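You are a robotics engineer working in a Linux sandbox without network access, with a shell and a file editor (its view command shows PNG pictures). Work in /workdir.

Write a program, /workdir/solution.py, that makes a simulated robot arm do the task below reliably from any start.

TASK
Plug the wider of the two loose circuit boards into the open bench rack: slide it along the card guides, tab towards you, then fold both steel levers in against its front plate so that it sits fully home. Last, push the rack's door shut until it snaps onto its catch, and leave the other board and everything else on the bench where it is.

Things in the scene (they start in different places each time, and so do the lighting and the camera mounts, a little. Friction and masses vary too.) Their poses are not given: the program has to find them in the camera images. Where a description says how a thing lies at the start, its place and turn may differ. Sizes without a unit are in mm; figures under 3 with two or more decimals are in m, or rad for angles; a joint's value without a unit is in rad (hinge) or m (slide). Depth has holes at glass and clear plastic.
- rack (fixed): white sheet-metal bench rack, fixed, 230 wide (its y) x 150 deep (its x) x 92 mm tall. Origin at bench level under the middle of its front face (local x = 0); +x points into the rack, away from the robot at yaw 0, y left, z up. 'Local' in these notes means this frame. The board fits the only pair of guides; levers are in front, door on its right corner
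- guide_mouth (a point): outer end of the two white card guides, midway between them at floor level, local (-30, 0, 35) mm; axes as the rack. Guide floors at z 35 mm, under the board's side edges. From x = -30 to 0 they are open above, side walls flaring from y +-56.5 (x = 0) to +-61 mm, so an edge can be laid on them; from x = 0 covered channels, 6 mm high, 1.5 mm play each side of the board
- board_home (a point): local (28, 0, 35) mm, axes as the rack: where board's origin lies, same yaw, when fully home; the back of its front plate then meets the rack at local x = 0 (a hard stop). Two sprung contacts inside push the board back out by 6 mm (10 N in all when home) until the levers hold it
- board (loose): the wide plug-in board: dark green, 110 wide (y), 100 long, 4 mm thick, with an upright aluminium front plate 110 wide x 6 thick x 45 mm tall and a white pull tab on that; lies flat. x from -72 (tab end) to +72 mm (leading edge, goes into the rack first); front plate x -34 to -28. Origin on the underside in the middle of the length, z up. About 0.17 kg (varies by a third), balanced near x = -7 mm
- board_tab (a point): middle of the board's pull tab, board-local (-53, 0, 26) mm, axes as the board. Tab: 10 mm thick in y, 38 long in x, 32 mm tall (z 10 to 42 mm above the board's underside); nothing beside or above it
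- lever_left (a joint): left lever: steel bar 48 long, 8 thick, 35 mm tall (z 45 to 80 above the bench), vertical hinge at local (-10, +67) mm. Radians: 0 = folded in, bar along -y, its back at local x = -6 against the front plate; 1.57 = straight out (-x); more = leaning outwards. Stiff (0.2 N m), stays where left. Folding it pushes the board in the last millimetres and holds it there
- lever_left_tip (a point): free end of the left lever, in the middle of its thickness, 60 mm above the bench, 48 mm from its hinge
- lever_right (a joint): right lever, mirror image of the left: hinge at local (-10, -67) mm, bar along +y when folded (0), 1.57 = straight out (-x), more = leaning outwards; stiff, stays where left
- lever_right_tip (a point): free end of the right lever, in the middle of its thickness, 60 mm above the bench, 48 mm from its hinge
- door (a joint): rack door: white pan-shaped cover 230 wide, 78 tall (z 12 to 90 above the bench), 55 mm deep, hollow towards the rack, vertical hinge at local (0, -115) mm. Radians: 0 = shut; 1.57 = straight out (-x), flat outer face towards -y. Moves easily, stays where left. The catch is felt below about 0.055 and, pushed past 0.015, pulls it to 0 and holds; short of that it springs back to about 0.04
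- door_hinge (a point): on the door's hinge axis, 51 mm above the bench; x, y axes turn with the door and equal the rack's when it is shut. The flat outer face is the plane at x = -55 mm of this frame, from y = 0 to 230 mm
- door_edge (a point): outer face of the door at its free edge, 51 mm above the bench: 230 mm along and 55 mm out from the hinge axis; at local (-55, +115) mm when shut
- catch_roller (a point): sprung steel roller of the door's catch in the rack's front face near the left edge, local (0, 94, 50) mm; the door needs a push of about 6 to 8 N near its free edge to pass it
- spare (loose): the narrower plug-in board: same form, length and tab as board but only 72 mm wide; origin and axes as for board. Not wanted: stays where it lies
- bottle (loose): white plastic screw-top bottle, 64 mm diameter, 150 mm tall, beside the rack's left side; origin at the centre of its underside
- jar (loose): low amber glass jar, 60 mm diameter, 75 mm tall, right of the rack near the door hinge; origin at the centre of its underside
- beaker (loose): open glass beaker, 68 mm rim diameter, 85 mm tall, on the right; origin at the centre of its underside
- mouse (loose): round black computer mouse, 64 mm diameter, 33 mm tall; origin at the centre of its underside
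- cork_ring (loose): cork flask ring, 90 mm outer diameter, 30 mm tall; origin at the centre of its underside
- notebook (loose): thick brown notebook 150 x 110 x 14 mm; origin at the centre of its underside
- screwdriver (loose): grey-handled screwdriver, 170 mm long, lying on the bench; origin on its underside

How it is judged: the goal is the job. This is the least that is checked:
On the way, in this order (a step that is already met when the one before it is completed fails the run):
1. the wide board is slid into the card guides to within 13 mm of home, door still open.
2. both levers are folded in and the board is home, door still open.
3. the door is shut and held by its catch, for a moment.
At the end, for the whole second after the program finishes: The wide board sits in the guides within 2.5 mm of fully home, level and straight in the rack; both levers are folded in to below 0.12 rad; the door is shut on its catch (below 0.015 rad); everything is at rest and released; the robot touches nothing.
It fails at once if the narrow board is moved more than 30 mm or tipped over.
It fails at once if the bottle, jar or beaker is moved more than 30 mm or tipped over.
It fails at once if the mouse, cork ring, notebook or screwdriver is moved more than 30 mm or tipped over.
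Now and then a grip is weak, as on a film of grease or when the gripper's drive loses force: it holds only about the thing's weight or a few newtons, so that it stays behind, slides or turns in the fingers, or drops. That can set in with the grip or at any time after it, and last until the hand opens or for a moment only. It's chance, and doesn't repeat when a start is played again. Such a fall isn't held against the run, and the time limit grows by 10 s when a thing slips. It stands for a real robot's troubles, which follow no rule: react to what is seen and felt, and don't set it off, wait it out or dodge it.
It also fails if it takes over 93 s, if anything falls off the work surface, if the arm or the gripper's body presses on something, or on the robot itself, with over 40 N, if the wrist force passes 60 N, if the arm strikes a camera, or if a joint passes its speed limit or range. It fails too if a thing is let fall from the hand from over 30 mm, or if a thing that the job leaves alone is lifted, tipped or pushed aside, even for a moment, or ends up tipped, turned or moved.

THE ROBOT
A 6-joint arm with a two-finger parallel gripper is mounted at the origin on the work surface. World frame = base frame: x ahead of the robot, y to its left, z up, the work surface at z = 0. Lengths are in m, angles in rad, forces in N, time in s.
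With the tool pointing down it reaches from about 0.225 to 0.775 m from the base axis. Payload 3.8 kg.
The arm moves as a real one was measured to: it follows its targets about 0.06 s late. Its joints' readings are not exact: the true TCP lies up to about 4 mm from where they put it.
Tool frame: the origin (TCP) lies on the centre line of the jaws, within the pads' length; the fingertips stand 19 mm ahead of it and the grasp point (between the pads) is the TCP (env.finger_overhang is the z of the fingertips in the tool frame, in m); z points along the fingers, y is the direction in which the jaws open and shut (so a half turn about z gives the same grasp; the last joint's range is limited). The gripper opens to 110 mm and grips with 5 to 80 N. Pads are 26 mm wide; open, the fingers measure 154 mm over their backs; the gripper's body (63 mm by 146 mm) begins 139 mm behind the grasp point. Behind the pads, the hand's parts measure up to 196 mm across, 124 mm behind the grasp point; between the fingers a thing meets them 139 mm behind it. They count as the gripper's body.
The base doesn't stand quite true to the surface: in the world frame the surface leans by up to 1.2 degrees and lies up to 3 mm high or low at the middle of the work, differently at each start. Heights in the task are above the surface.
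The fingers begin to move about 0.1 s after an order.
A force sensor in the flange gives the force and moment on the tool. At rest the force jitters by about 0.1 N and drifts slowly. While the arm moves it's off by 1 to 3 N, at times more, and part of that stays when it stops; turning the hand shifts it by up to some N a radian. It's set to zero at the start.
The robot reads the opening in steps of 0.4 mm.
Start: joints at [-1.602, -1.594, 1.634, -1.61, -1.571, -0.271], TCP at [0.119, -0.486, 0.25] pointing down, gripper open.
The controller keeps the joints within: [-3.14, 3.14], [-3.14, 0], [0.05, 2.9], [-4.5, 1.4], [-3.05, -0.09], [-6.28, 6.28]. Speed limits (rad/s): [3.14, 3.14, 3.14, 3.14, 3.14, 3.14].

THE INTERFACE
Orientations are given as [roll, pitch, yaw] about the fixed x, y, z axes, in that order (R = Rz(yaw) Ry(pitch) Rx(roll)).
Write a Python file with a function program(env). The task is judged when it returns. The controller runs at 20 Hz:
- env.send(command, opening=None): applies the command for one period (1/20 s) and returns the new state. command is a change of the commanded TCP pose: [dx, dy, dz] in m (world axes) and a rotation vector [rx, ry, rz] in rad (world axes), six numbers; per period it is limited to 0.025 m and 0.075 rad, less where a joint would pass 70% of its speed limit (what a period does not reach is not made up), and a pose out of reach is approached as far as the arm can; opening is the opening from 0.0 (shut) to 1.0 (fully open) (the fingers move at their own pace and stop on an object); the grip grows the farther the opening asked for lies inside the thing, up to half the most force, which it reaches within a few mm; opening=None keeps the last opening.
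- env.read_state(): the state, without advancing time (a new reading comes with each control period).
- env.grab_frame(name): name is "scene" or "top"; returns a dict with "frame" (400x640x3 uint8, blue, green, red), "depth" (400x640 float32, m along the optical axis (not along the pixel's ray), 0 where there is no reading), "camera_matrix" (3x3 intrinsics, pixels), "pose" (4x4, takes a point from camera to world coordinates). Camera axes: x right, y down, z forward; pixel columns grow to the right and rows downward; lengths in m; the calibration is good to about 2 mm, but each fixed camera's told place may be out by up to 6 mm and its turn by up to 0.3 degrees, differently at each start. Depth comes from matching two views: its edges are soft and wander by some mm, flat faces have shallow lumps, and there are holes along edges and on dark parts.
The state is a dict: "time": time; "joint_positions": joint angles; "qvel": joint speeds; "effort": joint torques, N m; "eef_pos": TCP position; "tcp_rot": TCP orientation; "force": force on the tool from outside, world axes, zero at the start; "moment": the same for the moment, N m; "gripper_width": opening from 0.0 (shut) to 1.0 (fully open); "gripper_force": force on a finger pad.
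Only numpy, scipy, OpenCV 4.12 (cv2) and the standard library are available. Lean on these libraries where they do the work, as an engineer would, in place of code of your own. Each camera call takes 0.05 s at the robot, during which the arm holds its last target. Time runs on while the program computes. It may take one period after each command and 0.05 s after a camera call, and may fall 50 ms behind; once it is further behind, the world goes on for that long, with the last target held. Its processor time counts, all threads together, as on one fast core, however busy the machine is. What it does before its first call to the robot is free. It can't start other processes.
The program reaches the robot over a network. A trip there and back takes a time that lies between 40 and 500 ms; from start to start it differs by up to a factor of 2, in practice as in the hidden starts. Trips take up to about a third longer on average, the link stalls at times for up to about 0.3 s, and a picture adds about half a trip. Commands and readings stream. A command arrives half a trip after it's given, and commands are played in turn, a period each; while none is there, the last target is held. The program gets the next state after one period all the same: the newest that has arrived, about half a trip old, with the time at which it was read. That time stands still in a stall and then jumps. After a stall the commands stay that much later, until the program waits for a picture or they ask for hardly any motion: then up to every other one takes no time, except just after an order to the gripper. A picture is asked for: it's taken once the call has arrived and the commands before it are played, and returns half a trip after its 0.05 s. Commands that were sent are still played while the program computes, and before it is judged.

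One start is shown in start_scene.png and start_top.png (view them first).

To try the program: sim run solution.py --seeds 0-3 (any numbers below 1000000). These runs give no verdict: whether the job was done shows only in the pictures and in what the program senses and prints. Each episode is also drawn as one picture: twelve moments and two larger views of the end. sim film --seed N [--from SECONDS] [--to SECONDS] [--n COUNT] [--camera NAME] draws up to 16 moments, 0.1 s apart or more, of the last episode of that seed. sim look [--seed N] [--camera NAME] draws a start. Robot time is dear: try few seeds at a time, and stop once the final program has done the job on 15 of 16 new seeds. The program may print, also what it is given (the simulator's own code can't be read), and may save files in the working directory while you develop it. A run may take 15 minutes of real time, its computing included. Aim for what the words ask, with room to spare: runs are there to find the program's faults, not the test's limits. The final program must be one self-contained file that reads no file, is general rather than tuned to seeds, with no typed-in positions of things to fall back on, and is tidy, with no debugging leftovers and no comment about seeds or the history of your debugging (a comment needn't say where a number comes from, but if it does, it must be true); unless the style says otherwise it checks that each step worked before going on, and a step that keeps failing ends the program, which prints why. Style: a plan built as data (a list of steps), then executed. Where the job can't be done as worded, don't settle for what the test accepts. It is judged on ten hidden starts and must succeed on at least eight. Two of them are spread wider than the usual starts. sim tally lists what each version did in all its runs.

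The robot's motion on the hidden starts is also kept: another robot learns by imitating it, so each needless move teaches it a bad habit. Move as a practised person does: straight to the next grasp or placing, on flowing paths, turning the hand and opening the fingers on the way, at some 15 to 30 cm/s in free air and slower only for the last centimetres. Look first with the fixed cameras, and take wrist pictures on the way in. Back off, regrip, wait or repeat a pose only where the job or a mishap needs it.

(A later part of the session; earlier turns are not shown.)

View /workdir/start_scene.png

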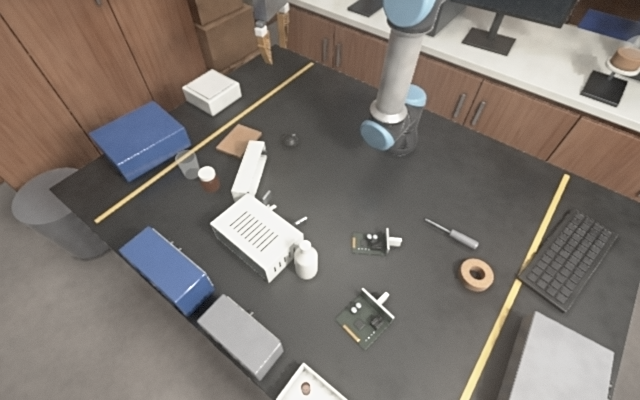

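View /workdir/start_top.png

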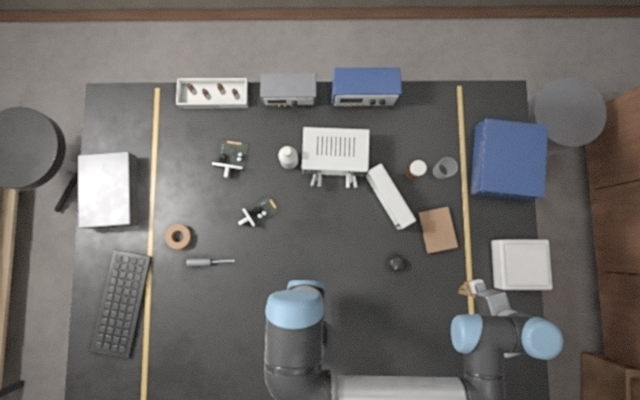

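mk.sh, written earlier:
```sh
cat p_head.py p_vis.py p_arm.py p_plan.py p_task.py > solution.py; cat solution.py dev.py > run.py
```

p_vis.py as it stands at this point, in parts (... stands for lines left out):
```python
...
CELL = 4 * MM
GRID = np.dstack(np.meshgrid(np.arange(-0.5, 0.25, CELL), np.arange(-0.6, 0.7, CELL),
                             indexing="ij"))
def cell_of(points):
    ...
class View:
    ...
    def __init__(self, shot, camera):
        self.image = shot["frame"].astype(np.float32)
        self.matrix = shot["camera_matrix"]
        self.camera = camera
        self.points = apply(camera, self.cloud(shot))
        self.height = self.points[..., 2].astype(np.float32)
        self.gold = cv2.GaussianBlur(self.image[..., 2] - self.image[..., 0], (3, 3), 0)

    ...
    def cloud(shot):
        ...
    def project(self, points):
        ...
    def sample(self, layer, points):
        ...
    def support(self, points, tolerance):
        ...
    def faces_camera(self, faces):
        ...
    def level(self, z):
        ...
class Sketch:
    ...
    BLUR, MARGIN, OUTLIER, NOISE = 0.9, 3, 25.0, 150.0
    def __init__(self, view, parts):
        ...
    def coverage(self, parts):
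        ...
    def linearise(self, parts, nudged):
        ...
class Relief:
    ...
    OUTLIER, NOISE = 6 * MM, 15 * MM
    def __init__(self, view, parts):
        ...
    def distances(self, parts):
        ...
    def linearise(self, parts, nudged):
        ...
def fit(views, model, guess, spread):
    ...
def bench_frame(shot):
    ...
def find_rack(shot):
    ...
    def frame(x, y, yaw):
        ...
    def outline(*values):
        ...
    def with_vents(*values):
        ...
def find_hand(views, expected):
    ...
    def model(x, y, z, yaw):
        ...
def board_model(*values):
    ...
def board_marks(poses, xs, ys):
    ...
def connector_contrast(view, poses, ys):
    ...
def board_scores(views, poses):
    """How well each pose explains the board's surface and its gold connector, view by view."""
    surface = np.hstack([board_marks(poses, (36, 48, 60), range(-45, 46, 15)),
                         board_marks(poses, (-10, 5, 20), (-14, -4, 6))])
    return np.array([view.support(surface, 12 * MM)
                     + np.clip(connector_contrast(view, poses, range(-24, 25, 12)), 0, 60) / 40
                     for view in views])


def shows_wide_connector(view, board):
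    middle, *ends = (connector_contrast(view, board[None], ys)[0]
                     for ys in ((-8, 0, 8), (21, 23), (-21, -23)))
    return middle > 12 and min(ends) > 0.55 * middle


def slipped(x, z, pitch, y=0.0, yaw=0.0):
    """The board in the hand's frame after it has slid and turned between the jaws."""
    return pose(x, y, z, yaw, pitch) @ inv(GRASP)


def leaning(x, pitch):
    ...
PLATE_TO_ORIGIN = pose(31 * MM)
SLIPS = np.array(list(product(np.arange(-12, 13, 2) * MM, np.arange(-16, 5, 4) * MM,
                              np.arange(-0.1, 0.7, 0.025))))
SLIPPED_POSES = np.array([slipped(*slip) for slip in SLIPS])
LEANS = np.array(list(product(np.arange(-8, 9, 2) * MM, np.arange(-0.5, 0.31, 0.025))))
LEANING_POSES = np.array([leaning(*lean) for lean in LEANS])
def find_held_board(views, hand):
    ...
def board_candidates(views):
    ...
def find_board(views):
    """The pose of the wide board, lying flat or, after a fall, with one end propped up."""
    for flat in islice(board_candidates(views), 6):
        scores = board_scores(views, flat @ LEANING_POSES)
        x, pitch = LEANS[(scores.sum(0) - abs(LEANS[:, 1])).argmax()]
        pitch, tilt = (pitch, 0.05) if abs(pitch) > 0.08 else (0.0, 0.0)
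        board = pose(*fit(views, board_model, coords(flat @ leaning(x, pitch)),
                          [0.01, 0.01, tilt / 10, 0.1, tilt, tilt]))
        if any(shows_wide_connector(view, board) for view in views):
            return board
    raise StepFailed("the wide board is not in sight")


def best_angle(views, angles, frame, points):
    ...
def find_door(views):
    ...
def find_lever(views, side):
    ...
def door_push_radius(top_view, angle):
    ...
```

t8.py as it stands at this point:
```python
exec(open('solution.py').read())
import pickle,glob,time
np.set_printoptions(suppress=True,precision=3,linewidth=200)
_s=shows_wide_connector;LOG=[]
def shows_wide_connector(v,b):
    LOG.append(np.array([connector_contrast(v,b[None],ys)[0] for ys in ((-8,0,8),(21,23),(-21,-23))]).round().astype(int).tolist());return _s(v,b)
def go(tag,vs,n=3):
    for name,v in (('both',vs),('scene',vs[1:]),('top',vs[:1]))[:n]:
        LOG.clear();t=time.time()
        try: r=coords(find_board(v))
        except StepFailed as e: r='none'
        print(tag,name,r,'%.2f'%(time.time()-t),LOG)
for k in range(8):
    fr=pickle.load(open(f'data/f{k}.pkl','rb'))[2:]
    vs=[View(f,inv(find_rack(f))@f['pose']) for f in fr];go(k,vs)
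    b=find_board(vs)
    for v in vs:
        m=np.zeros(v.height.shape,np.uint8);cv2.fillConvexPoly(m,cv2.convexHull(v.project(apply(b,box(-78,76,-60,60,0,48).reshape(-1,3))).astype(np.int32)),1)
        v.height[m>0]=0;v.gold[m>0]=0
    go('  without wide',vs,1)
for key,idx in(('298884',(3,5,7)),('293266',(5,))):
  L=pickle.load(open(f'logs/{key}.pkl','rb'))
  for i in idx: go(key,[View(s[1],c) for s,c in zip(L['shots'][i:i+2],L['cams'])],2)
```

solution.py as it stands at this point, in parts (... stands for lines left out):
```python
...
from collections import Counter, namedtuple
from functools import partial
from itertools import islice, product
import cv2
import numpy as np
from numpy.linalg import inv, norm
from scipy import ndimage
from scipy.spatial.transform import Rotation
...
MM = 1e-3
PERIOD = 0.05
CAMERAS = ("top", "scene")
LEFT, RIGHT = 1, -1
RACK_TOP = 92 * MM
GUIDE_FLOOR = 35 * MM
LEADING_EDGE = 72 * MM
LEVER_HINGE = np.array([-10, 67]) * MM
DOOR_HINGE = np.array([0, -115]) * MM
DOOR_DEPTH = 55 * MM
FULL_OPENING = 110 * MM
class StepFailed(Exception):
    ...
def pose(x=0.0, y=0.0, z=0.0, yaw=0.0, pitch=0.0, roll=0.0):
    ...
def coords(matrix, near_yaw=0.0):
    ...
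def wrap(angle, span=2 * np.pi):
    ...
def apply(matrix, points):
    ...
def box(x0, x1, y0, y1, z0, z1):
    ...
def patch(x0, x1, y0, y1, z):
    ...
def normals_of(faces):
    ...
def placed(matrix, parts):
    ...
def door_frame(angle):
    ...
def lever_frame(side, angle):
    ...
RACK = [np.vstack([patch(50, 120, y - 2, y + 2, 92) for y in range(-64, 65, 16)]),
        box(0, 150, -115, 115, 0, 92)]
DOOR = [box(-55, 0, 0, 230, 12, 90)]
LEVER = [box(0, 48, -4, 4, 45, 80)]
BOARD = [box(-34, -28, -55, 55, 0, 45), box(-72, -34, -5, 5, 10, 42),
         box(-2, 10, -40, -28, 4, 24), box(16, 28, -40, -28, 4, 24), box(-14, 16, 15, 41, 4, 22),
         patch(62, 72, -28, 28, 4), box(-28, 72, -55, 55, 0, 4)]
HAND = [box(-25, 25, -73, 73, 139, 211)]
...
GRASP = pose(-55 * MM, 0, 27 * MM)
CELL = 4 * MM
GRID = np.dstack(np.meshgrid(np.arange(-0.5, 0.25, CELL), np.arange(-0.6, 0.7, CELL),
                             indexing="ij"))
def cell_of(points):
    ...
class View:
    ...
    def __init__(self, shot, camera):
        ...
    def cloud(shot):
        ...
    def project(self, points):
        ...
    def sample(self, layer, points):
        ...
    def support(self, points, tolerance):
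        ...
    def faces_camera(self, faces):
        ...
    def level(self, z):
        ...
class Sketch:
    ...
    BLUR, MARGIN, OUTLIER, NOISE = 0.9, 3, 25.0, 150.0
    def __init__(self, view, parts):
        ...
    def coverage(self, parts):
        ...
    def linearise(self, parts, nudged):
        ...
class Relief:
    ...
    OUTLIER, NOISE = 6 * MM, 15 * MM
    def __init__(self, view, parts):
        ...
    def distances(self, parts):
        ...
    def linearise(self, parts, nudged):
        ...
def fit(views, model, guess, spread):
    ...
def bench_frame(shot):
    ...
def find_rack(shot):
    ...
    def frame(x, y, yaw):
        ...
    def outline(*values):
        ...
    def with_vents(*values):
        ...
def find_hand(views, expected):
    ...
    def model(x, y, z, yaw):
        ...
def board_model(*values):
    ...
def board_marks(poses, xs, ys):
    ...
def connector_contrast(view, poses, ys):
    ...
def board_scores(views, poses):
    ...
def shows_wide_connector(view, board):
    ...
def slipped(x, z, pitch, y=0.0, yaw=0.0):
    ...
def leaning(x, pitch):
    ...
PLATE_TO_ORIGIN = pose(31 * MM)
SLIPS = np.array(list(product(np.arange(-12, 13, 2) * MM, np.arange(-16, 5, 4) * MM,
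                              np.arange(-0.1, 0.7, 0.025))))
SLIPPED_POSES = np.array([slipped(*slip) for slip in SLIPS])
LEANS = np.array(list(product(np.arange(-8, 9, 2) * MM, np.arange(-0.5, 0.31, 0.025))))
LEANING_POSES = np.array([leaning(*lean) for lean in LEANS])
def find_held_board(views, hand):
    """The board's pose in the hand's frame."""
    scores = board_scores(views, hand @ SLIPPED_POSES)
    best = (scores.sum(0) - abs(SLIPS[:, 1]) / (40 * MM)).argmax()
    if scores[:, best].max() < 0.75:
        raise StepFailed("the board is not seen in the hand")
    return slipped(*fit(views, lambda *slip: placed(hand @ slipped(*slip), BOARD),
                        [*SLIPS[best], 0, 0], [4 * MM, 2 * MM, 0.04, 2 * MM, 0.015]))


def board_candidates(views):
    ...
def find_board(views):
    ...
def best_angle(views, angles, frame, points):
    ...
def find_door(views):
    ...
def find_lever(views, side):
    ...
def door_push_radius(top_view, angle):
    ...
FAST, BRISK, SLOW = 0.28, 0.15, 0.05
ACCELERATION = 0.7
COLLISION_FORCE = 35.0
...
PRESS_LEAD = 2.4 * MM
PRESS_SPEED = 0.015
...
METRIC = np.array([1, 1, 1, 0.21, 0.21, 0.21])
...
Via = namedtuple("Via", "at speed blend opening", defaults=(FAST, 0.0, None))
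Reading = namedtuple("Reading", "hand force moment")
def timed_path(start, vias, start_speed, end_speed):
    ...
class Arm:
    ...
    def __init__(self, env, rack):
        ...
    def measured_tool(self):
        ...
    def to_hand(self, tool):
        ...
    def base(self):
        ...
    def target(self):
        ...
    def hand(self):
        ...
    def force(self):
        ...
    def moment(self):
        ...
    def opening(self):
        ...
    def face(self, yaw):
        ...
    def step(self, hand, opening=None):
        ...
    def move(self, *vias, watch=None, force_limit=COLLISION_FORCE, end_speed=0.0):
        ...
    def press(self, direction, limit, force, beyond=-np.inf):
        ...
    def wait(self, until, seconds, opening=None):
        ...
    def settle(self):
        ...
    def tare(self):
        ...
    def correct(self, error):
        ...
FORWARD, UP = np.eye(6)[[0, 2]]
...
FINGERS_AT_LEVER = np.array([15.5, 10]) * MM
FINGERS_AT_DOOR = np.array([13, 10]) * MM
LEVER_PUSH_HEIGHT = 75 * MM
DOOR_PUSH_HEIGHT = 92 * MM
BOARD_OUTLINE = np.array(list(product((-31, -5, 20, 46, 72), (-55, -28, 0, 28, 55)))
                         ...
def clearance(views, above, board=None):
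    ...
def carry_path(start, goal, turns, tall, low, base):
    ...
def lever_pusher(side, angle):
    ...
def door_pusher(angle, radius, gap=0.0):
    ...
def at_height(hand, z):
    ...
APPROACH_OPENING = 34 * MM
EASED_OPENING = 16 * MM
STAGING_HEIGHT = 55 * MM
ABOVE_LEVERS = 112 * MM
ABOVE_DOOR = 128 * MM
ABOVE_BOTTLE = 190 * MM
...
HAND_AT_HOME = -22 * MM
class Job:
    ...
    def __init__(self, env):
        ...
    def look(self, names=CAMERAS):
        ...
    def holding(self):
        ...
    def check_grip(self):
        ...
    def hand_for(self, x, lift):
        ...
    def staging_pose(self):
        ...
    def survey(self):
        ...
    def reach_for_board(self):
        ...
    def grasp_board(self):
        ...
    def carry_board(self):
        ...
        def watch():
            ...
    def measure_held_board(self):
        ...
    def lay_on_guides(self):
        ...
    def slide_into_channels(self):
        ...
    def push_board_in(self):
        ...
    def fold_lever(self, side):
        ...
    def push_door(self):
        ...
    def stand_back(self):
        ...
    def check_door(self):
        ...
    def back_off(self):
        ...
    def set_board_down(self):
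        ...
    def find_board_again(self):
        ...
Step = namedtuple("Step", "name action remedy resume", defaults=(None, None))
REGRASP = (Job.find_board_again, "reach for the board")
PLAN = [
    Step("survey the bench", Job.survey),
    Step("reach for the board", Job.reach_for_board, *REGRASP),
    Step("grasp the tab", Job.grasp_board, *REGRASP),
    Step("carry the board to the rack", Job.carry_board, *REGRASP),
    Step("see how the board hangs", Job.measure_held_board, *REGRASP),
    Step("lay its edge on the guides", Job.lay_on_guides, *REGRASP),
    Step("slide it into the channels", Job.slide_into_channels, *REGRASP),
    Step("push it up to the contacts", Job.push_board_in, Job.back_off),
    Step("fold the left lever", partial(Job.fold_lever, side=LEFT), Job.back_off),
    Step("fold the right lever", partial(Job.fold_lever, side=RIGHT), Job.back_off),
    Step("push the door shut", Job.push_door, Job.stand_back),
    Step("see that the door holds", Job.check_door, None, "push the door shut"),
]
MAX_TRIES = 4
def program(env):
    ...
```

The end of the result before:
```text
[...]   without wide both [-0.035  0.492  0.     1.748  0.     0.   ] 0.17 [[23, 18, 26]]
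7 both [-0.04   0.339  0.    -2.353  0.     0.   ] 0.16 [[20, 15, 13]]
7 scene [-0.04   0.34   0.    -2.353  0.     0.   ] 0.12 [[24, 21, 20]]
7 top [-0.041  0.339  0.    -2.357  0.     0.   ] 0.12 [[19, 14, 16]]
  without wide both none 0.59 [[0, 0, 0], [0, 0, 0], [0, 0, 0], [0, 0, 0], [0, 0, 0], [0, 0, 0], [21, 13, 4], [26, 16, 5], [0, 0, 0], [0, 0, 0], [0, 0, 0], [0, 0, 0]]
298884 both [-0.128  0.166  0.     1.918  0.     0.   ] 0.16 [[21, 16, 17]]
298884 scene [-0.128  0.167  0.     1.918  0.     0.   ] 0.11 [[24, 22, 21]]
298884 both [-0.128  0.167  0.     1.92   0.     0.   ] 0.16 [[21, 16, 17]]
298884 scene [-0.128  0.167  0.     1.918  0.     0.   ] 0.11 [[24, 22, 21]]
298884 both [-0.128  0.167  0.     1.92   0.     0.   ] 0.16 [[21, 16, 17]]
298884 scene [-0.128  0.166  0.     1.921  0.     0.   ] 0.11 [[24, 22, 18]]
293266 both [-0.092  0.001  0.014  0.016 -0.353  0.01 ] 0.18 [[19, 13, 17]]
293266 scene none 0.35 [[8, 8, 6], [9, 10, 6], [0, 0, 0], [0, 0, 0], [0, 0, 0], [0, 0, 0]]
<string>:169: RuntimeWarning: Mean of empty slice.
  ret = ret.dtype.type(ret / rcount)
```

```bash
cd /workdir; python3 - <<'E'
v=open('p_vis.py').read()
v=v.replace("self.gold = cv2.GaussianBlur(self.image[..., 2] - self.image[..., 0], (3, 3), 0)","self.gold = cv2.GaussianBlur(1.4 * self.image[..., 2] - self.image[..., 0], (3, 3), 0.6)")
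v=v.replace(", 0, 60) / 40",", 0, 60) / 60")
a=v.index('def shows_wide');b=v.index('def slipped')
v=v[:a]+'''def shows_wide_board(view, board):
    """Whether a gold strip as wide as the wide board's connector, and no wider, is in place."""
    middle, left, right, beyond = (connector_contrast(view, board[None], ys)[0] for ys in
                                   ((-8, 0, 8), (21, 23), (-21, -23), (-44, -38, 38, 44)))
    return (middle > 15 and min(left, right) > 0.55 * middle and beyond < 0.3 * middle
            and board_scores([view], board[None])[0, 0] > 0.8)


'''+v[b:]
v=v.replace("shows_wide_connector(view, board) for","shows_wide_board(view, board) for")
open('p_vis.py','w').write(v)
t=open('t8.py').read().replace('shows_wide_connector','shows_wide_board').replace("(-21,-23))]).round().astype(int).tolist())","(-21,-23),(-44,-38,38,44))]+[100*board_scores([v],b[None])[0,0]]).round().astype(int).tolist())").replace("v.height[m>0]=0;","v.height[(m>0)&np.isfinite(v.height)]=0;").replace("v.gold[m>0]=0","v.gold[m>0]=36").replace("-t),LOG)","-t),[l for l in LOG if l[0]>5])")
t+='''
for f in glob.glob('logs/*.pkl'):
    L=pickle.load(open(f,'rb'))
    if len(L['shots'])<7 or '298884' in f or '282224' in f or '272394' in f: continue
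    vs=[View(s[1],c) for s,c in zip(L['shots'][3:5],L['cams'])];st=L['shots'][4][2]
    H=inv(L['rack'])@pose(*st['eef_pos'],*st['tcp_rot'][::-1])@pose(roll=np.pi)
    if H[0,0]<0:H=H@pose(yaw=np.pi)
    h=find_held_board(vs,H);print(f,coords(h@GRASP),board_scores(vs,H@SLIPPED_POSES).max(1))
'''
open('t8.py','w').write(t)
E
sh mk.sh; OMP_NUM_THREADS=1 python3 t8.py
```

```text
0 both [-0.201  0.321  0.    -2.313  0.     0.   ] 0.15 [[62, 51, 54, 3, 176]]
0 scene [-0.201  0.321  0.    -2.313  0.     0.   ] 0.10 [[78, 69, 74, 2, 176]]
0 top [-0.203  0.32   0.    -2.314  0.     0.   ] 0.13 [[60, 53, 54, 4, 168]]
  without wide both [-0.34   0.547  0.    -1.401  0.     0.   ] 0.50 [[65, 9, 21, 1, 131], [76, 17, 16, 0, 137], [19, 30, 2, 6, 77], [26, 25, 23, -12, 95]]
1 both [0.077 0.321 0.    2.176 0.    0.   ] 0.16 [[43, 47, 39, 4, 148]]
1 scene [0.077 0.321 0.    2.175 0.    0.   ] 0.12 [[79, 75, 75, 2, 181]]
1 top [0.076 0.32  0.    2.193 0.    0.   ] 0.11 [[51, 41, 42, 2, 148]]
  without wide both none 0.57 [[28, 24, 25, 10, 41], [50, 21, 6, 1, 107], [73, 35, 3, -2, 132], [53, 61, 43, 60, 156], [47, 47, 36, 52, 101], [65, 53, 43, 56, 155], [46, 45, 48, 48, 129], [44, 48, 66, 53, 152], [43, 50, 35, 45, 121]]
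2 both [-0.077  0.352  0.     1.386  0.     0.   ] 0.19 [[56, 50, 48, 2, 163]]
2 scene [-0.077  0.352  0.     1.383  0.     0.   ] 0.13 [[79, 78, 81, 4, 184]]
2 top [-0.077  0.35   0.     1.398  0.     0.   ] 0.14 [[55, 53, 56, 4, 159]]
  without wide both none 0.58 [[66, 14, 24, 0, 137], [78, 13, 21, 0, 145]]
3 both [-0.045  0.37   0.     0.016  0.     0.   ] 0.17 [[51, 45, 39, 2, 151]]
3 scene [-0.044  0.37   0.     0.019  0.     0.   ] 0.13 [[77, 69, 63, 2, 184]]
3 top [-0.045  0.371  0.     0.007  0.     0.   ] 0.12 [[52, 45, 37, 2, 151]]
  without wide both [-0.424 -0.527  0.     1.587  0.     0.   ] 0.17 [[49, 50, 54, 13, 142]]
4 both [-0.108  0.306  0.    -1.856  0.     0.   ] 0.18 [[43, 36, 45, 2, 140]]
4 scene [-0.108  0.307  0.    -1.855  0.     0.   ] 0.11 [[73, 72, 64, 2, 186]]
4 top [-0.109  0.304  0.    -1.86   0.     0.   ] 0.13 [[42, 37, 37, 1, 151]]
  without wide both none 0.60 [[31, -1, 45, 7, 103], [44, -4, 62, 3, 125], [44, 24, 8, -1, 100], [59, 55, 9, -1, 124], [27, 25, 11, 1, 74]]
5 both [-0.11   0.156  0.     0.769  0.     0.   ] 0.17 [[44, 37, 40, 0, 154]]
5 scene [-0.11   0.156  0.     0.765  0.     0.   ] 0.12 [[72, 71, 67, 3, 180]]
5 top [-0.113  0.154  0.     0.781  0.     0.   ] 0.14 [[46, 42, 45, 0, 149]]
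  without wide both none 0.57 [[8, 12, 9, 9, 17]]
6 both [-0.026  0.307  0.    -2.889  0.     0.   ] 0.16 [[41, 42, 42, 3, 147]]
6 scene [-0.025  0.308  0.    -2.89   0.     0.   ] 0.11 [[58, 52, 58, 4, 168]]
6 top [-0.027  0.306  0.    -2.874  0.     0.   ] 0.11 [[57, 50, 41, 5, 153]]
  without wide both [-0.043  0.496  0.     1.932  0.     0.   ] 0.37 [[48, 41, 59, 49, 140], [84, 61, 90, 53, 154], [54, 53, 17, -3, 130], [68, 44, 47, -40, 147]]
7 both [-0.04   0.339  0.    -2.352  0.     0.   ] 0.17 [[54, 50, 43, 3, 167]]
7 scene [-0.04   0.34   0.    -2.353  0.     0.   ] 0.12 [[75, 71, 69, 1, 182]]
7 top [-0.04   0.339  0.    -2.354  0.     0.   ] 0.12 [[52, 47, 45, 3, 161]]
  without wide both none 0.65 [[53, 27, 11, -1, 110], [71, 27, 8, -1, 142], [47, 2, 48, 1, 109], [67, 3, 67, 1, 141], [32, 1, 13, -35, 106], [57, -19, 25, -41, 109]]
298884 both [-0.128  0.166  0.     1.918  0.     0.   ] 0.16 [[55, 47, 46, 3, 109]]
298884 scene [-0.128  0.166  0.     1.917  0.     0.   ] 0.12 [[59, 59, 45, 6, 155]]
298884 both [-0.127  0.167  0.     1.905  0.     0.   ] 0.17 [[52, 48, 40, 5, 97]]
298884 scene [-0.128  0.167  0.     1.918  0.     0.   ] 0.11 [[60, 61, 51, 6, 166]]
298884 both [-0.128  0.167  0.     1.92   0.     0.   ] 0.15 [[55, 46, 46, 3, 102]]
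298884 scene [-0.128  0.166  0.     1.921  0.     0.   ] 0.11 [[59, 61, 46, 6, 156]]
293266 both [-0.092  0.001  0.014  0.015 -0.351  0.009] 0.18 [[61, 44, 60, 6, 146]]
293266 scene [-0.092  0.002  0.015  0.022 -0.352  0.002] 0.13 [[54, 57, 46, -2, 155]]
logs/293266.pkl [0.001 0.001 0.    0.011 0.004 0.   ] [1.188 1.85 ]
logs/332689.pkl [ 0.002  0.001  0.     0.011 -0.002  0.   ] [1.298 1.586]
logs/286192.pkl [-0.002  0.001 -0.     0.008  0.012  0.   ] [0.999 1.88 ]
logs/259591.pkl [0.003 0.001 0.    0.016 0.007 0.   ] [1.501 1.782]
logs/293708.pkl [0.001 0.    0.    0.008 0.026 0.   ] [1.339 1.807]
```

```bash
cd /workdir; sed -i 's/middle > 15 and min(left, right) > 0.55 \* middle and beyond < 0.3 \* middle/middle > 28 and min(left, right) > 0.55 * middle and abs(beyond) < 0.22 * middle/' p_vis.py; sed -i 's/scores\[:, best\].max() < 0.75/scores[:, best].max() < 1.0/' p_vis.py
echo "{293708:('grasp',18,999,9.8),298884:('carry',28,8,12.5)}" > faults.txt
sh mk.sh; OMP_NUM_THREADS=1 python3 t8.py | cut -c1-70 | grep -c none;  cat run.py fault.py > runf.py; sim run runf.py --seeds 0-1; awk 'length>100' solution.py; cat solution.py
```

```text
8
seed 0: ran (35.86 s, 0.75 s of it while the program computed)
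  peaks (forces smoothed over 0.04 s; joint_speed as a share of its limit): {'wrist_N': 22.22, 'joint_speed': 0.48}
  printed:
      0.69 find_board [-0.201   0.3208  0.     -2.313   0.      0.    ]
      0.75 find_door 1.9356
      0.75 door_push_radius 0.20500000000000002
      5.31 find_hand [0.0001 0.0007 0.0014 0.0146]
      6.21 FAULT ('grasp', 18, 999, 9.8)
    Could not carry the board to the rack: the board slips in the jaws.
      9.26 press False at -27.1 limit -27.0 [0.6 0.8 5.8]
      11.17 find_board [-0.2023  0.3217  0.     -2.2803  0.      0.    ]
      12.33 find_hand [-0.0007  0.0011 -0.0004  0.014 ]
      17.11 find_hand [0.0016 0.0018 0.0011 0.0079]
      17.23 find_held_board [ 0.0009  0.0004 -0.      0.0077  0.0268 -0.    ]
      18.58 press True at -63.5 limit -55.3 [-0.5  0.2  1.3]
      21.48 press True at -25.0 limit -18.0 [-4.1  0.8  3.7]
      24.58 press True at -27.9 limit -24.5 [-15.8  -1.4   8.5]
      28.03 press True at -27.5 limit -24.5 [-15.4   1.8   8.5]
      33.28 press True at -67.3 limit -64.0 [-14.   -0.5   9.3]
      34.45 find_door 0.004
    The board is home, the levers are folded and the door is shut.
    log 293708
seed 1: ran (33.02 s, 0.75 s of it while the program computed)
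  peaks (forces smoothed over 0.04 s; joint_speed as a share of its limit): {'wrist_N': 21.96, 'joint_speed': 0.34}
  printed:
      0.67 find_board [0.0768 0.3214 0.     2.1736 0.     0.    ]
      0.73 find_door 2.1065
      0.73 door_push_radius 0.20500000000000002
      5.00 find_hand [-0.0019  0.008   0.0006 -0.0008]
      7.45 FAULT ('carry', 28, 8, 12.5)
    Could not carry the board to the rack: the tab is not between the jaws.
      9.72 find_board [-0.1268  0.167   0.      1.9096  0.      0.    ]
      11.14 find_hand [ 0.0016  0.0001 -0.0002  0.0003]
      15.32 find_hand [-0.0005 -0.0009 -0.0012  0.0095]
      15.44 find_held_board [ 0.0023  0.0012 -0.0007  0.0083 -0.0302 -0.    ]
      16.94 press True at -62.2 limit -56.0 [-0.7  0.2  1.7]
      19.69 press True at -27.3 limit -18.0 [-6.7 -0.7  4.6]
      22.54 press True at -30.1 limit -24.5 [-16.3   1.2   8.3]
      25.39 press True at -30.0 limit -24.5 [-16.5   0.6   8.3]
      30.44 press True at -69.5 limit -64.0 [-14.3   0.9   9.2]
      31.62 find_door -0.0032
    The board is home, the levers are folded and the door is shut.
    log 298884
seed 0 drawn, picture: /workdir/pics/film_33_0.png
seed 1 drawn, picture: /workdir/pics/film_33_1.png
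2 run
    points = np.vstack([view.points[(view.height > above) & (view.height < 0.17)] for view in views])
        sweep = [Via(lever_pusher(side, angle), 0.1, 10 * MM) for angle in np.linspace(1.4, 0.06, 8)]
        self.arm.move(Via(away, BRISK, 12 * MM), Via(at_height(away - FORWARD * 40 * MM, 0.15), FAST))
"""Plug the wide board into the rack, fold both levers in and shut the door.

All poses are in the rack's frame. Each camera is tied to that frame by the
bench plane and the rack as it sees them. The arm is tied to it first by the
cameras' told poses, then more exactly by a look at the hand beside the rack.
"""
from collections import Counter, namedtuple
from functools import partial
from itertools import islice, product

import cv2
import numpy as np
from numpy.linalg import inv, norm
from scipy import ndimage
from scipy.spatial.transform import Rotation

cv2.setNumThreads(1)

MM = 1e-3
PERIOD = 0.05
CAMERAS = ("top", "scene")
LEFT, RIGHT = 1, -1

RACK_TOP = 92 * MM
GUIDE_FLOOR = 35 * MM
LEADING_EDGE = 72 * MM
LEVER_HINGE = np.array([-10, 67]) * MM
DOOR_HINGE = np.array([0, -115]) * MM
DOOR_DEPTH = 55 * MM
FULL_OPENING = 110 * MM


class StepFailed(Exception):
    """A step did not have the effect it should."""


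# ---------------------------------------------------------------- geometry

def pose(x=0.0, y=0.0, z=0.0, yaw=0.0, pitch=0.0, roll=0.0):
    matrix = np.eye(4)
    matrix[:3, :3] = Rotation.from_euler("ZYX", [yaw, pitch, roll]).as_matrix()
    matrix[:3, 3] = x, y, z
    return matrix


def coords(matrix, near_yaw=0.0):
    """The inverse of pose(), with the yaw unwrapped to lie near near_yaw."""
    yaw, pitch, roll = Rotation.from_matrix(matrix[:3, :3]).as_euler("ZYX")
    return np.r_[matrix[:3, 3], near_yaw + wrap(yaw - near_yaw), pitch, roll]


def wrap(angle, span=2 * np.pi):
    return (angle + span / 2) % span - span / 2


def apply(matrix, points):
    return np.asarray(points) @ matrix[:3, :3].T + matrix[:3, 3]


def box(x0, x1, y0, y1, z0, z1):
    """The faces of a box given in mm: top first, bottom left out."""
    corners = np.array(list(product((x0, x1), (y0, y1), (z0, z1)))) * MM
    return corners[[[1, 5, 7, 3], [0, 1, 3, 2], [4, 6, 7, 5], [0, 4, 5, 1], [2, 3, 7, 6]]]


def patch(x0, x1, y0, y1, z):
    return box(x0, x1, y0, y1, z, z)[:1]


def normals_of(faces):
    normals = np.cross(faces[:, 1] - faces[:, 0], faces[:, 2] - faces[:, 1])
    return normals / norm(normals, axis=1, keepdims=True)


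def placed(matrix, parts):
    return [apply(matrix, part) for part in parts]


def door_frame(angle):
    return pose(*DOOR_HINGE, 0, angle)


def lever_frame(side, angle):
    """Origin on the hinge, x along the bar."""
    return pose(LEVER_HINGE[0], side * LEVER_HINGE[1], 0, -side * (np.pi / 2 + angle))


# Models are lists of convex parts; a part hides those listed after it.
RACK = [np.vstack([patch(50, 120, y - 2, y + 2, 92) for y in range(-64, 65, 16)]),
        box(0, 150, -115, 115, 0, 92)]
DOOR = [box(-55, 0, 0, 230, 12, 90)]
LEVER = [box(0, 48, -4, 4, 45, 80)]
BOARD = [box(-34, -28, -55, 55, 0, 45), box(-72, -34, -5, 5, 10, 42),
         box(-2, 10, -40, -28, 4, 24), box(16, 28, -40, -28, 4, 24), box(-14, 16, 15, 41, 4, 22),
         patch(62, 72, -28, 28, 4), box(-28, 72, -55, 55, 0, 4)]
HAND = [box(-25, 25, -73, 73, 139, 211)]

# The hand on the board's tab, in the board's frame.
GRASP = pose(-55 * MM, 0, 27 * MM)


# -------------------------------------------------------------- perception

CELL = 4 * MM
GRID = np.dstack(np.meshgrid(np.arange(-0.5, 0.25, CELL), np.arange(-0.6, 0.7, CELL),
                             indexing="ij"))


def cell_of(points):
    """The (fractional) row and column in GRID of points on the bench."""
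    return np.moveaxis((points[..., :2] - GRID[0, 0]) / CELL, -1, 0)


class View:
    """One picture, and the pose of its camera in a frame that lies on the bench."""

    def __init__(self, shot, camera):
        self.image = shot["frame"].astype(np.float32)
        self.matrix = shot["camera_matrix"]
        self.camera = camera
        self.points = apply(camera, self.cloud(shot))
        self.height = self.points[..., 2].astype(np.float32)
        self.gold = cv2.GaussianBlur(1.4 * self.image[..., 2] - self.image[..., 0], (3, 3), 0.6)

    @staticmethod
    def cloud(shot):
        rows, cols = np.indices(shot["depth"].shape)
        rays = np.dstack([cols, rows, np.ones_like(rows)]) @ inv(shot["camera_matrix"]).T
        return rays * np.where(shot["depth"] > 0, shot["depth"], np.nan)[..., None]

    def project(self, points):
        scaled = apply(inv(self.camera), points) @ self.matrix.T
        return scaled[..., :2] / scaled[..., 2:]

    def sample(self, layer, points):
        """The layer's value in the direction of each of a 2-D array of points."""
        pixels = self.project(points).astype(np.float32)
        return cv2.remap(layer, pixels, None, cv2.INTER_NEAREST, borderValue=np.nan)

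    def support(self, points, tolerance):
        """From 0 to 1, how well depth shows a surface at each row of points."""
        miss = abs(self.sample(self.height, points) - points[..., 2])
        return np.nan_to_num(np.clip(1 - miss / tolerance, 0, 1)).mean(1)

    def faces_camera(self, faces):
        return (normals_of(faces) * (self.camera[:3, 3] - faces[:, 0])).sum(1) > 0

    def level(self, z):
        return self.sample(self.height, np.dstack([GRID, np.full(GRID.shape[:2], z)]))


class Sketch:
    """Draws a model near its edges in one view, each face in the colour that fits best."""

    BLUR, MARGIN, OUTLIER, NOISE = 0.9, 3, 25.0, 150.0

    def __init__(self, view, parts):
        self.view = view
        self.facing = [view.faces_camera(part) for part in parts]
        quads = np.vstack([view.project(p[f]) for p, f in zip(parts, self.facing)])
        band = np.zeros(view.height.shape, np.uint8)
        cv2.polylines(band, list(np.round(quads).astype(np.int32)), True, 1, 2 * self.MARGIN + 1)
        # Leave out pixels where something stands well above the model and hides it.
        top = max(p[..., 2].max() for p in parts)
        band[cv2.dilate(np.uint8(view.height > top + 25 * MM), np.ones((3, 3))) > 0] = 0
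        rows, cols = np.nonzero(band)
        self.pixels = np.array([cols, rows, np.ones_like(rows)], np.float32)
        self.seen = view.image[rows, cols]
        self.backdrop = (self.pixels - [[quads[..., 0].mean()], [quads[..., 1].mean()], [0]]) \
            / [[30], [30], [1]]
        self.weight = np.ones(len(rows))

    def coverage(self, parts):
        """How much of each pixel every face, and the backdrop, takes up."""
        free, layers = np.ones(self.pixels.shape[1], np.float32), []
        for part, facing in zip(parts, self.facing):
            quads = self.view.project(part[facing])
            normals = (np.roll(quads, -1, axis=1) - quads)[..., ::-1] * [1, -1]
            normals /= norm(normals, axis=2, keepdims=True) * self.BLUR
            lines = np.dstack([normals, -(normals * quads).sum(2)]).astype(np.float32)
            inside = np.tanh(lines @ self.pixels)
            faces = np.maximum(inside[:, :2] + inside[:, 2:], 0).prod(1) / 4
            layers.append(faces * free)
            free = free * np.maximum(1 - faces.sum(0), 0)
        return np.vstack(layers + [self.backdrop * free]).T

    def linearise(self, parts, nudged):
        """Weighted residuals, and their change for each nudged model."""
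        cover = self.coverage(parts)
        weighted = cover.T * self.weight
        colours_of = np.linalg.solve(weighted @ cover + 0.01 * np.eye(len(weighted)), weighted)
        colours = colours_of @ self.seen
        drawn = cover @ colours
        changes = [self.coverage(other) @ colours - drawn for other in nudged]
        scale = np.sqrt(self.weight)[:, None] / self.NOISE
        residual = self.seen - drawn
        self.weight = 1 / (1 + (residual ** 2).mean(1) / self.OUTLIER ** 2)
        return (residual * scale).ravel(), np.array(
            [((change - cover @ (colours_of @ change)) * scale).ravel() for change in changes])


class Relief:
    """Compares the insides of a model's faces with the depth in one view."""

    OUTLIER, NOISE = 6 * MM, 15 * MM

    def __init__(self, view, parts):
        faces = np.vstack(parts)
        labels = np.zeros(view.height.shape, np.uint8)
        for index in np.flatnonzero(view.faces_camera(faces))[::-1]:
            corners = np.round(view.project(faces[index])).astype(np.int32)
            cv2.fillConvexPoly(labels, corners, int(index) + 1)
        inner = cv2.morphologyEx(labels, cv2.MORPH_GRADIENT, np.ones((5, 5))) == 0
        inner &= (labels > 0) & np.isfinite(view.height)
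        self.points, self.faces = view.points[inner], labels[inner] - 1

    def distances(self, parts):
        faces = np.vstack(parts)
        return ((self.points - faces[self.faces, 0]) * normals_of(faces)[self.faces]).sum(1)

    def linearise(self, parts, nudged):
        residual = self.distances(parts)
        scale = 1 / (1 + (residual / self.OUTLIER) ** 2) / self.NOISE
        return residual * scale, np.array([(residual - self.distances(other)) * scale
                                           for other in nudged])


def fit(views, model, guess, spread):
    """Refine the parameters of model(*parameters) against colour and depth."""
    guess, spread, nudge = np.array(guess, float), np.array(spread, float), 0.02
    shift = np.zeros(len(guess))
    for iterations in (4, 6):
        parts = model(*(guess + shift * spread))
        terms = [kind(view, parts) for view in views for kind in (Sketch, Relief)]
        for _ in range(iterations):
            values = guess + shift * spread
            parts = model(*values)
            nudged = [model(*(values + step)) for step in np.diag(nudge * spread)]
            residuals, slopes = zip(*(term.linearise(parts, nudged) for term in terms))
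            slope = np.hstack(slopes) / nudge
            step = np.linalg.solve(slope @ slope.T + np.eye(len(guess)),
                                   slope @ np.hstack(residuals) - shift)
            shift += step
            if abs(step).max() < 0.01:
                break
    return guess + shift * spread


def bench_frame(shot):
    """A frame on the bench plane, under the middle of the arm's workspace."""
    points = apply(shot["pose"], View.cloud(shot)[::2, ::2]).reshape(-1, 3) - [0.5, 0, 0]
    points = points[(abs(points[:, 0]) < 0.28) & (abs(points[:, 1]) < 0.45)]
    terms, plane = np.c_[points[:, :2], np.ones(len(points))], np.zeros(3)
    for band in (0.025, 0.012, 0.007, 0.007):
        near = abs(points[:, 2] - terms @ plane) < band
        plane = np.linalg.lstsq(terms[near], points[near, 2], rcond=None)[0]
    return pose(0.5, 0, plane[2], 0, -np.arctan(plane[0]), np.arctan(plane[1]))


def find_rack(shot):
    """The rack's pose in the world, as one camera sees it."""
    bench = bench_frame(shot) @ pose(0.15)
    view = View(shot, inv(bench) @ shot["pose"])
    lids = np.uint8(abs(view.level(RACK_TOP) - RACK_TOP) < 12 * MM)
    lids = cv2.morphologyEx(lids, cv2.MORPH_CLOSE, np.ones((2, 2)))
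    lids = cv2.morphologyEx(lids, cv2.MORPH_OPEN,
                            cv2.getStructuringElement(cv2.MORPH_ELLIPSE, (21, 21)))
    found = []
    for outline in cv2.findContours(lids, cv2.RETR_EXTERNAL, cv2.CHAIN_APPROX_NONE)[0]:
        points = GRID[outline[:, 0, 1], outline[:, 0, 0]].astype(np.float32)
        centre, size, degrees = cv2.minAreaRect(points)
        yaw = wrap(np.radians(degrees + 90 * (size[0] > size[1])), np.pi)
        found.append((norm(np.sort(size) + CELL - [0.15, 0.23]), *centre, yaw))
    if not found or min(found)[0] > 30 * MM:
        raise StepFailed("the rack is not in sight")

    def frame(x, y, yaw):
        return pose(x, y, 0, yaw) @ pose(-75 * MM)

    def outline(*values):
        return placed(frame(*values), RACK[1:])

    def with_vents(*values):
        return placed(frame(*values), RACK)

    rough = fit([view], outline, min(found)[1:], [0.02, 0.02, 0.2])
    return bench @ frame(*fit([view], with_vents, rough, [0.01, 0.01, 0.1]))


def find_hand(views, expected):
    """The error in x, y, z and yaw of the hand's expected pose, from the gripper's body."""
    def model(x, y, z, yaw):
        return placed(pose(*expected + [x, y, z, yaw, 0, 0]), HAND)

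    error = fit(views, model, np.zeros(4), [5 * MM, 5 * MM, 4 * MM, 0.02])
    if norm(error[:3]) > 20 * MM:
< truncated lines 347-654 >
...ap of the distance to whatever is taller than `above`, the board left out."""
    points = np.vstack([view.points[(view.height > above) & (view.height < 0.17)] for view in views])
    if board is not None:
        x, y, _ = apply(inv(board), points).T
        points = points[(abs(x) > 80 * MM) | (abs(y) > 63 * MM)]
    cells = np.round(cell_of(points)).astype(int)
    cells = cells[:, ((cells.T >= 0) & (cells.T < GRID.shape[:2])).all(1)]
    taken = np.zeros(GRID.shape[:2], int)
    np.add.at(taken, tuple(cells), 1)
    crowded = ndimage.uniform_filter(taken.astype(float), 3) > 0.4
    return ndimage.distance_transform_edt(~(crowded & (taken > 0))) * CELL


def carry_path(start, goal, turns, tall, low, base):
    """The curve that best keeps the board away from tall things and from over low ones."""
    offsets = np.linspace(-0.24, 0.24, 9)
    dx, dy, share, turn = np.array(list(product(offsets, offsets, np.linspace(0, 1, 5), turns))).T
    controls, goals = np.tile((start + goal) / 2, (len(dx), 1)), np.tile(goal, (len(dx), 1))
    controls[:, :2] += np.c_[dx, dy]
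    controls[:, 3], goals[:, 3] = start[3] + share * turn, start[3] + turn
    u = np.linspace(0, 1, 21)[:, None, None]
    paths = (1 - u) ** 2 * start + 2 * u * (1 - u) * controls + u * u * goals
    # Points in the plane are complex numbers here.
    outline = (BOARD_OUTLINE - GRASP[:2, 3]) @ [1, 1j]
    swept = (paths[..., :2] @ [1, 1j])[..., None] + np.exp(1j * paths[..., 3:4]) * outline
    cells = cell_of(np.stack([swept.real, swept.imag], -1))
    to_tall, to_low = (ndimage.map_coordinates(gaps, cells, order=0, mode="nearest").min(2)
                       for gaps in (tall, low))
    reach = norm(paths[..., :2] - base, axis=2)
    toll = (1 + 80 * np.maximum(1 - to_tall / (40 * MM), 0) ** 2
            + 0.8 * np.maximum(1 - to_low / (20 * MM), 0) ** 2
            + 80 * ((reach < 0.27) | (reach > 0.77)))
    best = (norm(np.gradient(paths, axis=0) * METRIC, axis=2) * toll).sum(0).argmin()
    path = paths[:, best]
    # Until it has passed any low things, stay so high that even a drooping board clears them.
    over = np.flatnonzero(to_low[:-4, best] < 14 * MM)
    passed, extra = (over[-1], 55 * MM) if len(over) else (len(path) - 5, 12 * MM)
    path[:, 2] = goal[2] + np.interp(np.arange(len(path)), [passed, len(path) - 1], [extra, 0])
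    return path


def lever_pusher(side, angle):
    """Where the shut fingers are when a corner of theirs has the lever at this angle."""
    corner = apply(lever_frame(side, angle), [38 * MM, -side * 4 * MM, 0])
    return np.r_[corner[:2] + FINGERS_AT_LEVER * [-1, side], LEVER_PUSH_HEIGHT, 0, 0, 0]


def door_pusher(angle, radius, gap=0.0):
    """Where the shut fingers are when they stand `gap` off the door's outer face."""
    reach = abs(np.array([np.cos(angle), np.sin(angle)])) @ FINGERS_AT_DOOR
    point = apply(door_frame(angle), [-DOOR_DEPTH - reach - gap, radius, 0])
    return np.r_[point[:2], DOOR_PUSH_HEIGHT, 0, 0, 0]


def at_height(hand, z):
    return np.r_[hand[:2], z, hand[3:]]


# --------------------------------------------------------------- the steps

APPROACH_OPENING = 34 * MM
EASED_OPENING = 16 * MM
STAGING_HEIGHT = 55 * MM
ABOVE_LEVERS = 112 * MM
ABOVE_DOOR = 128 * MM
ABOVE_BOTTLE = 190 * MM
# The hand's x when the fingers rest against the front plate of a board that is home.
HAND_AT_HOME = -22 * MM


class Job:
    """What is known of the scene, and the steps that act on it."""

    def __init__(self, env):
        self.env = env
        self.arm = None
        self.cameras = {}
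        self.board = None  # where it lay, in the rack's frame
        self.held = None  # where it hangs, in the hand's frame
        self.floor = 0.0  # how much higher the guide floors were felt than seen
        self.tall = self.low = None
        self.levers = {}
        self.door = self.door_radius = None

    def look(self, names=CAMERAS):
        return [View(self.env.grab_frame(name), self.cameras[name]) for name in names]

    def holding(self):
        return 5 * MM < self.arm.opening < 13 * MM

    def check_grip(self):
        if not self.holding():
            raise StepFailed("the tab is not between the jaws")

    def hand_for(self, x, lift):
        """The hand's pose that has the board's leading edge at x, `lift` above the guide floors."""
        edge = pose(x, 0, GUIDE_FLOOR + lift, pitch=0.01)
        return coords(edge @ pose(-LEADING_EDGE) @ inv(self.held))

    def staging_pose(self):
        """Short of the levers, and so near the base that the top camera sees past the wrist."""
        return coords(pose(min(-0.152, 0.49 - self.arm.rack[0, 3]), 0, STAGING_HEIGHT) @ GRASP)

    def survey(self):
        shots = [self.env.grab_frame(name) for name in CAMERAS]
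        racks = [find_rack(shot) for shot in shots]
        self.cameras = {name: inv(rack) @ shot["pose"]
                        for name, rack, shot in zip(CAMERAS, racks, shots)}
        views = [View(shot, self.cameras[name]) for name, shot in zip(CAMERAS, shots)]
        self.board = find_board(views)
        self.tall = clearance(views, 58 * MM, self.board)
        self.low = clearance(views, 18 * MM, self.board)
        self.levers = {side: find_lever(views, side) for side in (LEFT, RIGHT)}
        self.door = find_door(views)
        self.door_radius = door_push_radius(views[0], self.door)
        self.arm = Arm(self.env, pose(*np.mean([coords(rack) for rack in racks], axis=0)))

    def reach_for_board(self):
        arm = self.arm
        arm.face(coords(self.board)[3])
        hover = coords(self.board @ GRASP @ pose(z=48 * MM), arm.yaw)
        above = at_height(hover, ABOVE_BOTTLE)
        vias = [Via(above, FAST, 0.08, APPROACH_OPENING), Via(hover, FAST, 0, APPROACH_OPENING)]
        # Swing wide of the arm's base if the straight way would pass close to it.
        middle = (arm.target + above) / 2
        outward = middle[:2] - arm.base
        if norm(outward) < 0.36 and norm((above - arm.target)[:2]) > 0.4:
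            middle[:2] = arm.base + outward * 0.38 / norm(outward)
            vias.insert(0, Via(middle, FAST, 0.3, APPROACH_OPENING))
        arm.move(*vias)
        arm.correct(find_hand(self.look(["scene"]), arm.target))

    def grasp_board(self):
        arm = self.arm
        arm.move(Via(coords(self.board @ GRASP @ pose(z=36 * MM), arm.yaw), BRISK, 5 * MM),
                 Via(coords(self.board @ GRASP, arm.yaw), 0.09))
        arm.wait(lambda: arm.opening < 11 * MM, 1.5, opening=0)
        self.check_grip()

    def carry_board(self):
        arm = self.arm
        start, first = arm.target, len(arm.readings)
        across = pose(*start)[:3, 1]
        unloaded = np.median([reading.moment @ across for reading in arm.readings[-12:-3]])

        def watch():
            """The board's weight hangs ahead of the jaws: a sound grip lifts its moment too."""
            self.check_grip()
            lifting = [reading.moment @ across - unloaded for reading in arm.readings[first:]
                       if 5 * MM < reading.hand[2] - start[2] < 32 * MM]
            if len(lifting) >= 3 and np.median(lifting) < 0.025:
                raise StepFailed("the board slips in the jaws")

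        shortest = wrap(-start[3])
        turns = [turn for turn in (shortest, shortest - np.copysign(2 * np.pi, shortest))
                 if abs(arm.state["joint_positions"][5] - turn) < 5.6] or [shortest]
        path = carry_path(start, self.staging_pose(), turns, self.tall, self.low, arm.base)
        arm.move(*(Via(hand, FAST, 20 * MM) for hand in path[::2]), watch=watch)
        arm.yaw = 0.0

    def measure_held_board(self):
        arm = self.arm
        for may_level in (True, False):
            views = self.look()
            arm.correct(find_hand(views, arm.target))
            self.held = find_held_board(views, pose(*arm.target))
            if abs(coords(pose(*arm.target) @ self.held)[4]) < 0.06:
                return
            if may_level and coords(self.held)[4] < 0.22:
                # It has turned a little: level it, and see that it stays so.
                edge = self.staging_pose()[0] - GRASP[0, 3] + LEADING_EDGE
                arm.move(Via(self.hand_for(edge, STAGING_HEIGHT - GUIDE_FLOOR), BRISK))
            else:
                raise StepFailed("the board has turned in the jaws")

    def lay_on_guides(self):
        arm = self.arm
        arm.step(arm.target)
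        arm.tare()
        arm.move(Via(self.hand_for(-42 * MM, 9 * MM), BRISK, 15 * MM),
                 Via(self.hand_for(-19 * MM, 3.5 * MM), 0.08),
                 watch=self.check_grip, force_limit=12)
        arm.settle()
        arm.tare()
        expected = self.hand_for(0, 0)[2]
        if not arm.press(-UP, 8 * MM - expected, 1.3, beyond=-1.5 * MM - expected):
            raise StepFailed("the guide floors were not felt")
        self.floor = arm.hand[2] - expected
        self.check_grip()

    def slide_into_channels(self):
        self.arm.move(Via(self.hand_for(-12 * MM, self.floor), 0.03, 3 * MM),
                      Via(self.hand_for(8 * MM, self.floor), 0.03, 3 * MM),
                      Via(self.hand_for(32 * MM, self.floor + 1.5 * MM), 0.06),
                      watch=self.check_grip, force_limit=8, end_speed=0.06)

    def push_board_in(self):
        """With the jaws eased, the channels steer the board and the fingers push on its plate."""
        arm = self.arm
        near = np.r_[HAND_AT_HOME - 6 * MM, 0, arm.target[2], 0, 0, 0]
        arm.move(Via(near, 0.07, 0, EASED_OPENING), force_limit=14, end_speed=PRESS_SPEED)
        if not arm.press(FORWARD, HAND_AT_HOME + 4 * MM, 3.5, beyond=HAND_AT_HOME - 9 * MM):
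            raise StepFailed("the sprung contacts were not felt")

    def fold_lever(self, side):
        arm = self.arm
        away = arm.target - FORWARD * 8 * MM
        lean = max(-np.cos(self.levers[side]), 0)
        beside = np.r_[-50 * MM, side * (89 + 48 * lean) * MM, LEVER_PUSH_HEIGHT, 0, 0, 0]
        sweep = [Via(lever_pusher(side, angle), 0.1, 10 * MM) for angle in np.linspace(1.4, 0.06, 8)]
        arm.move(Via(away, BRISK, 5 * MM), Via(at_height(away, ABOVE_LEVERS), FAST, 12 * MM),
                 Via(at_height(beside, ABOVE_LEVERS), FAST, 12 * MM, 0),
                 Via(beside, BRISK, 6 * MM), *sweep, end_speed=PRESS_SPEED)
        folded = lever_pusher(side, 0)[0]
        if not arm.press(FORWARD, folded + 5 * MM, 14, beyond=folded - 3 * MM):
            raise StepFailed("the lever was not felt to reach the front plate")

    def push_door(self):
        arm, radius = self.arm, self.door_radius
        away = arm.target - FORWARD * 10 * MM
        beside = door_pusher(self.door, radius, gap=14 * MM)
        angles = np.linspace(self.door, 0.07, 2 + int(self.door / 0.15))[1:]
        sweep = [Via(door_pusher(angle, radius), 0.22, 30 * MM) for angle in angles]
        arm.move(Via(away, BRISK, 5 * MM), Via(at_height(away, ABOVE_DOOR), FAST, 18 * MM),
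                 Via(at_height(beside, ABOVE_DOOR), FAST, 18 * MM), Via(beside, BRISK, 10 * MM),
                 *sweep, Via(door_pusher(0.012, radius), 0.025), end_speed=PRESS_SPEED)
        shut = door_pusher(0, radius)[0]
        arm.press(FORWARD, shut + 4 * MM, 8, beyond=shut - 2 * MM)

    def stand_back(self):
        """Leave whatever the fingers touch, and see how the door stands."""
        away = self.arm.target - FORWARD * 20 * MM
        self.arm.move(Via(away, BRISK, 12 * MM), Via(at_height(away - FORWARD * 40 * MM, 0.15), FAST))
        self.door = find_door(self.look())

    def check_door(self):
        self.stand_back()
        if self.door > 0.02:
            raise StepFailed(f"the door stands {self.door:.3f} rad open")

    def back_off(self):
        self.arm.move(Via(self.arm.target - FORWARD * 10 * MM, SLOW), force_limit=np.inf)

    def set_board_down(self):
        """Back where it lay if the hand is still there, otherwise in front of the rack."""
        arm = self.arm
        spot = coords(self.board @ GRASP, arm.yaw)
        if norm((arm.target - spot)[:2]) > 60 * MM or spot[2] > GRASP[2, 3] + 5 * MM:
            spot = coords(pose(-0.14) @ GRASP, arm.yaw)
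        low = max(spot[2], min(arm.target[2], spot[2] + 20 * MM))
        arm.move(Via(at_height(spot, arm.target[2]), 0.1, 5 * MM), Via(at_height(spot, low), 0.1),
                 force_limit=np.inf)
        arm.settle()
        arm.tare()
        if self.holding():
            arm.press(-UP, -spot[2], 8)

    def find_board_again(self):
        arm = self.arm
        if self.holding():
            self.set_board_down()
        arm.wait(lambda: arm.opening > 25 * MM, 1.0, opening=APPROACH_OPENING)
        arm.move(Via(at_height(arm.target, ABOVE_BOTTLE), FAST), force_limit=np.inf)
        try:
            self.board = find_board(self.look())
        except StepFailed:
            # The arm may hide it: look again from the door's side.
            arm.move(Via(np.r_[-0.18, -0.25, ABOVE_BOTTLE, arm.yaw, 0, 0], FAST))
            self.board = find_board(self.look())


# ---------------------------------------------------------------- the plan

# When a step fails, `remedy` is run and the plan goes on from the step named `resume`.
Step = namedtuple("Step", "name action remedy resume", defaults=(None, None))
REGRASP = (Job.find_board_again, "reach for the board")
PLAN = [
    Step("survey the bench", Job.survey),
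    Step("reach for the board", Job.reach_for_board, *REGRASP),
    Step("grasp the tab", Job.grasp_board, *REGRASP),
    Step("carry the board to the rack", Job.carry_board, *REGRASP),
    Step("see how the board hangs", Job.measure_held_board, *REGRASP),
    Step("lay its edge on the guides", Job.lay_on_guides, *REGRASP),
    Step("slide it into the channels", Job.slide_into_channels, *REGRASP),
    Step("push it up to the contacts", Job.push_board_in, Job.back_off),
    Step("fold the left lever", partial(Job.fold_lever, side=LEFT), Job.back_off),
    Step("fold the right lever", partial(Job.fold_lever, side=RIGHT), Job.back_off),
    Step("push the door shut", Job.push_door, Job.stand_back),
    Step("see that the door holds", Job.check_door, None, "push the door shut"),
]
MAX_TRIES = 4


def program(env):
    job, names, failures = Job(env), [step.name for step in PLAN], Counter()
    index, remedy = 0, None
    while index < len(PLAN):
        step = PLAN[index]
        try:
            if remedy:
                remedy(job)
                remedy = None
            step.action(job)
            index += 1
        except StepFailed as reason:
            print(f"Could not {step.name}: {reason}.")
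            failures[step.name] += 1
            if failures[step.name] == MAX_TRIES:
                print(f"Giving up after {MAX_TRIES} tries.")
                return
            index, remedy = names.index(step.resume or step.name), step.remedy
    print("The board is home, the levers are folded and the door is shut.")
```

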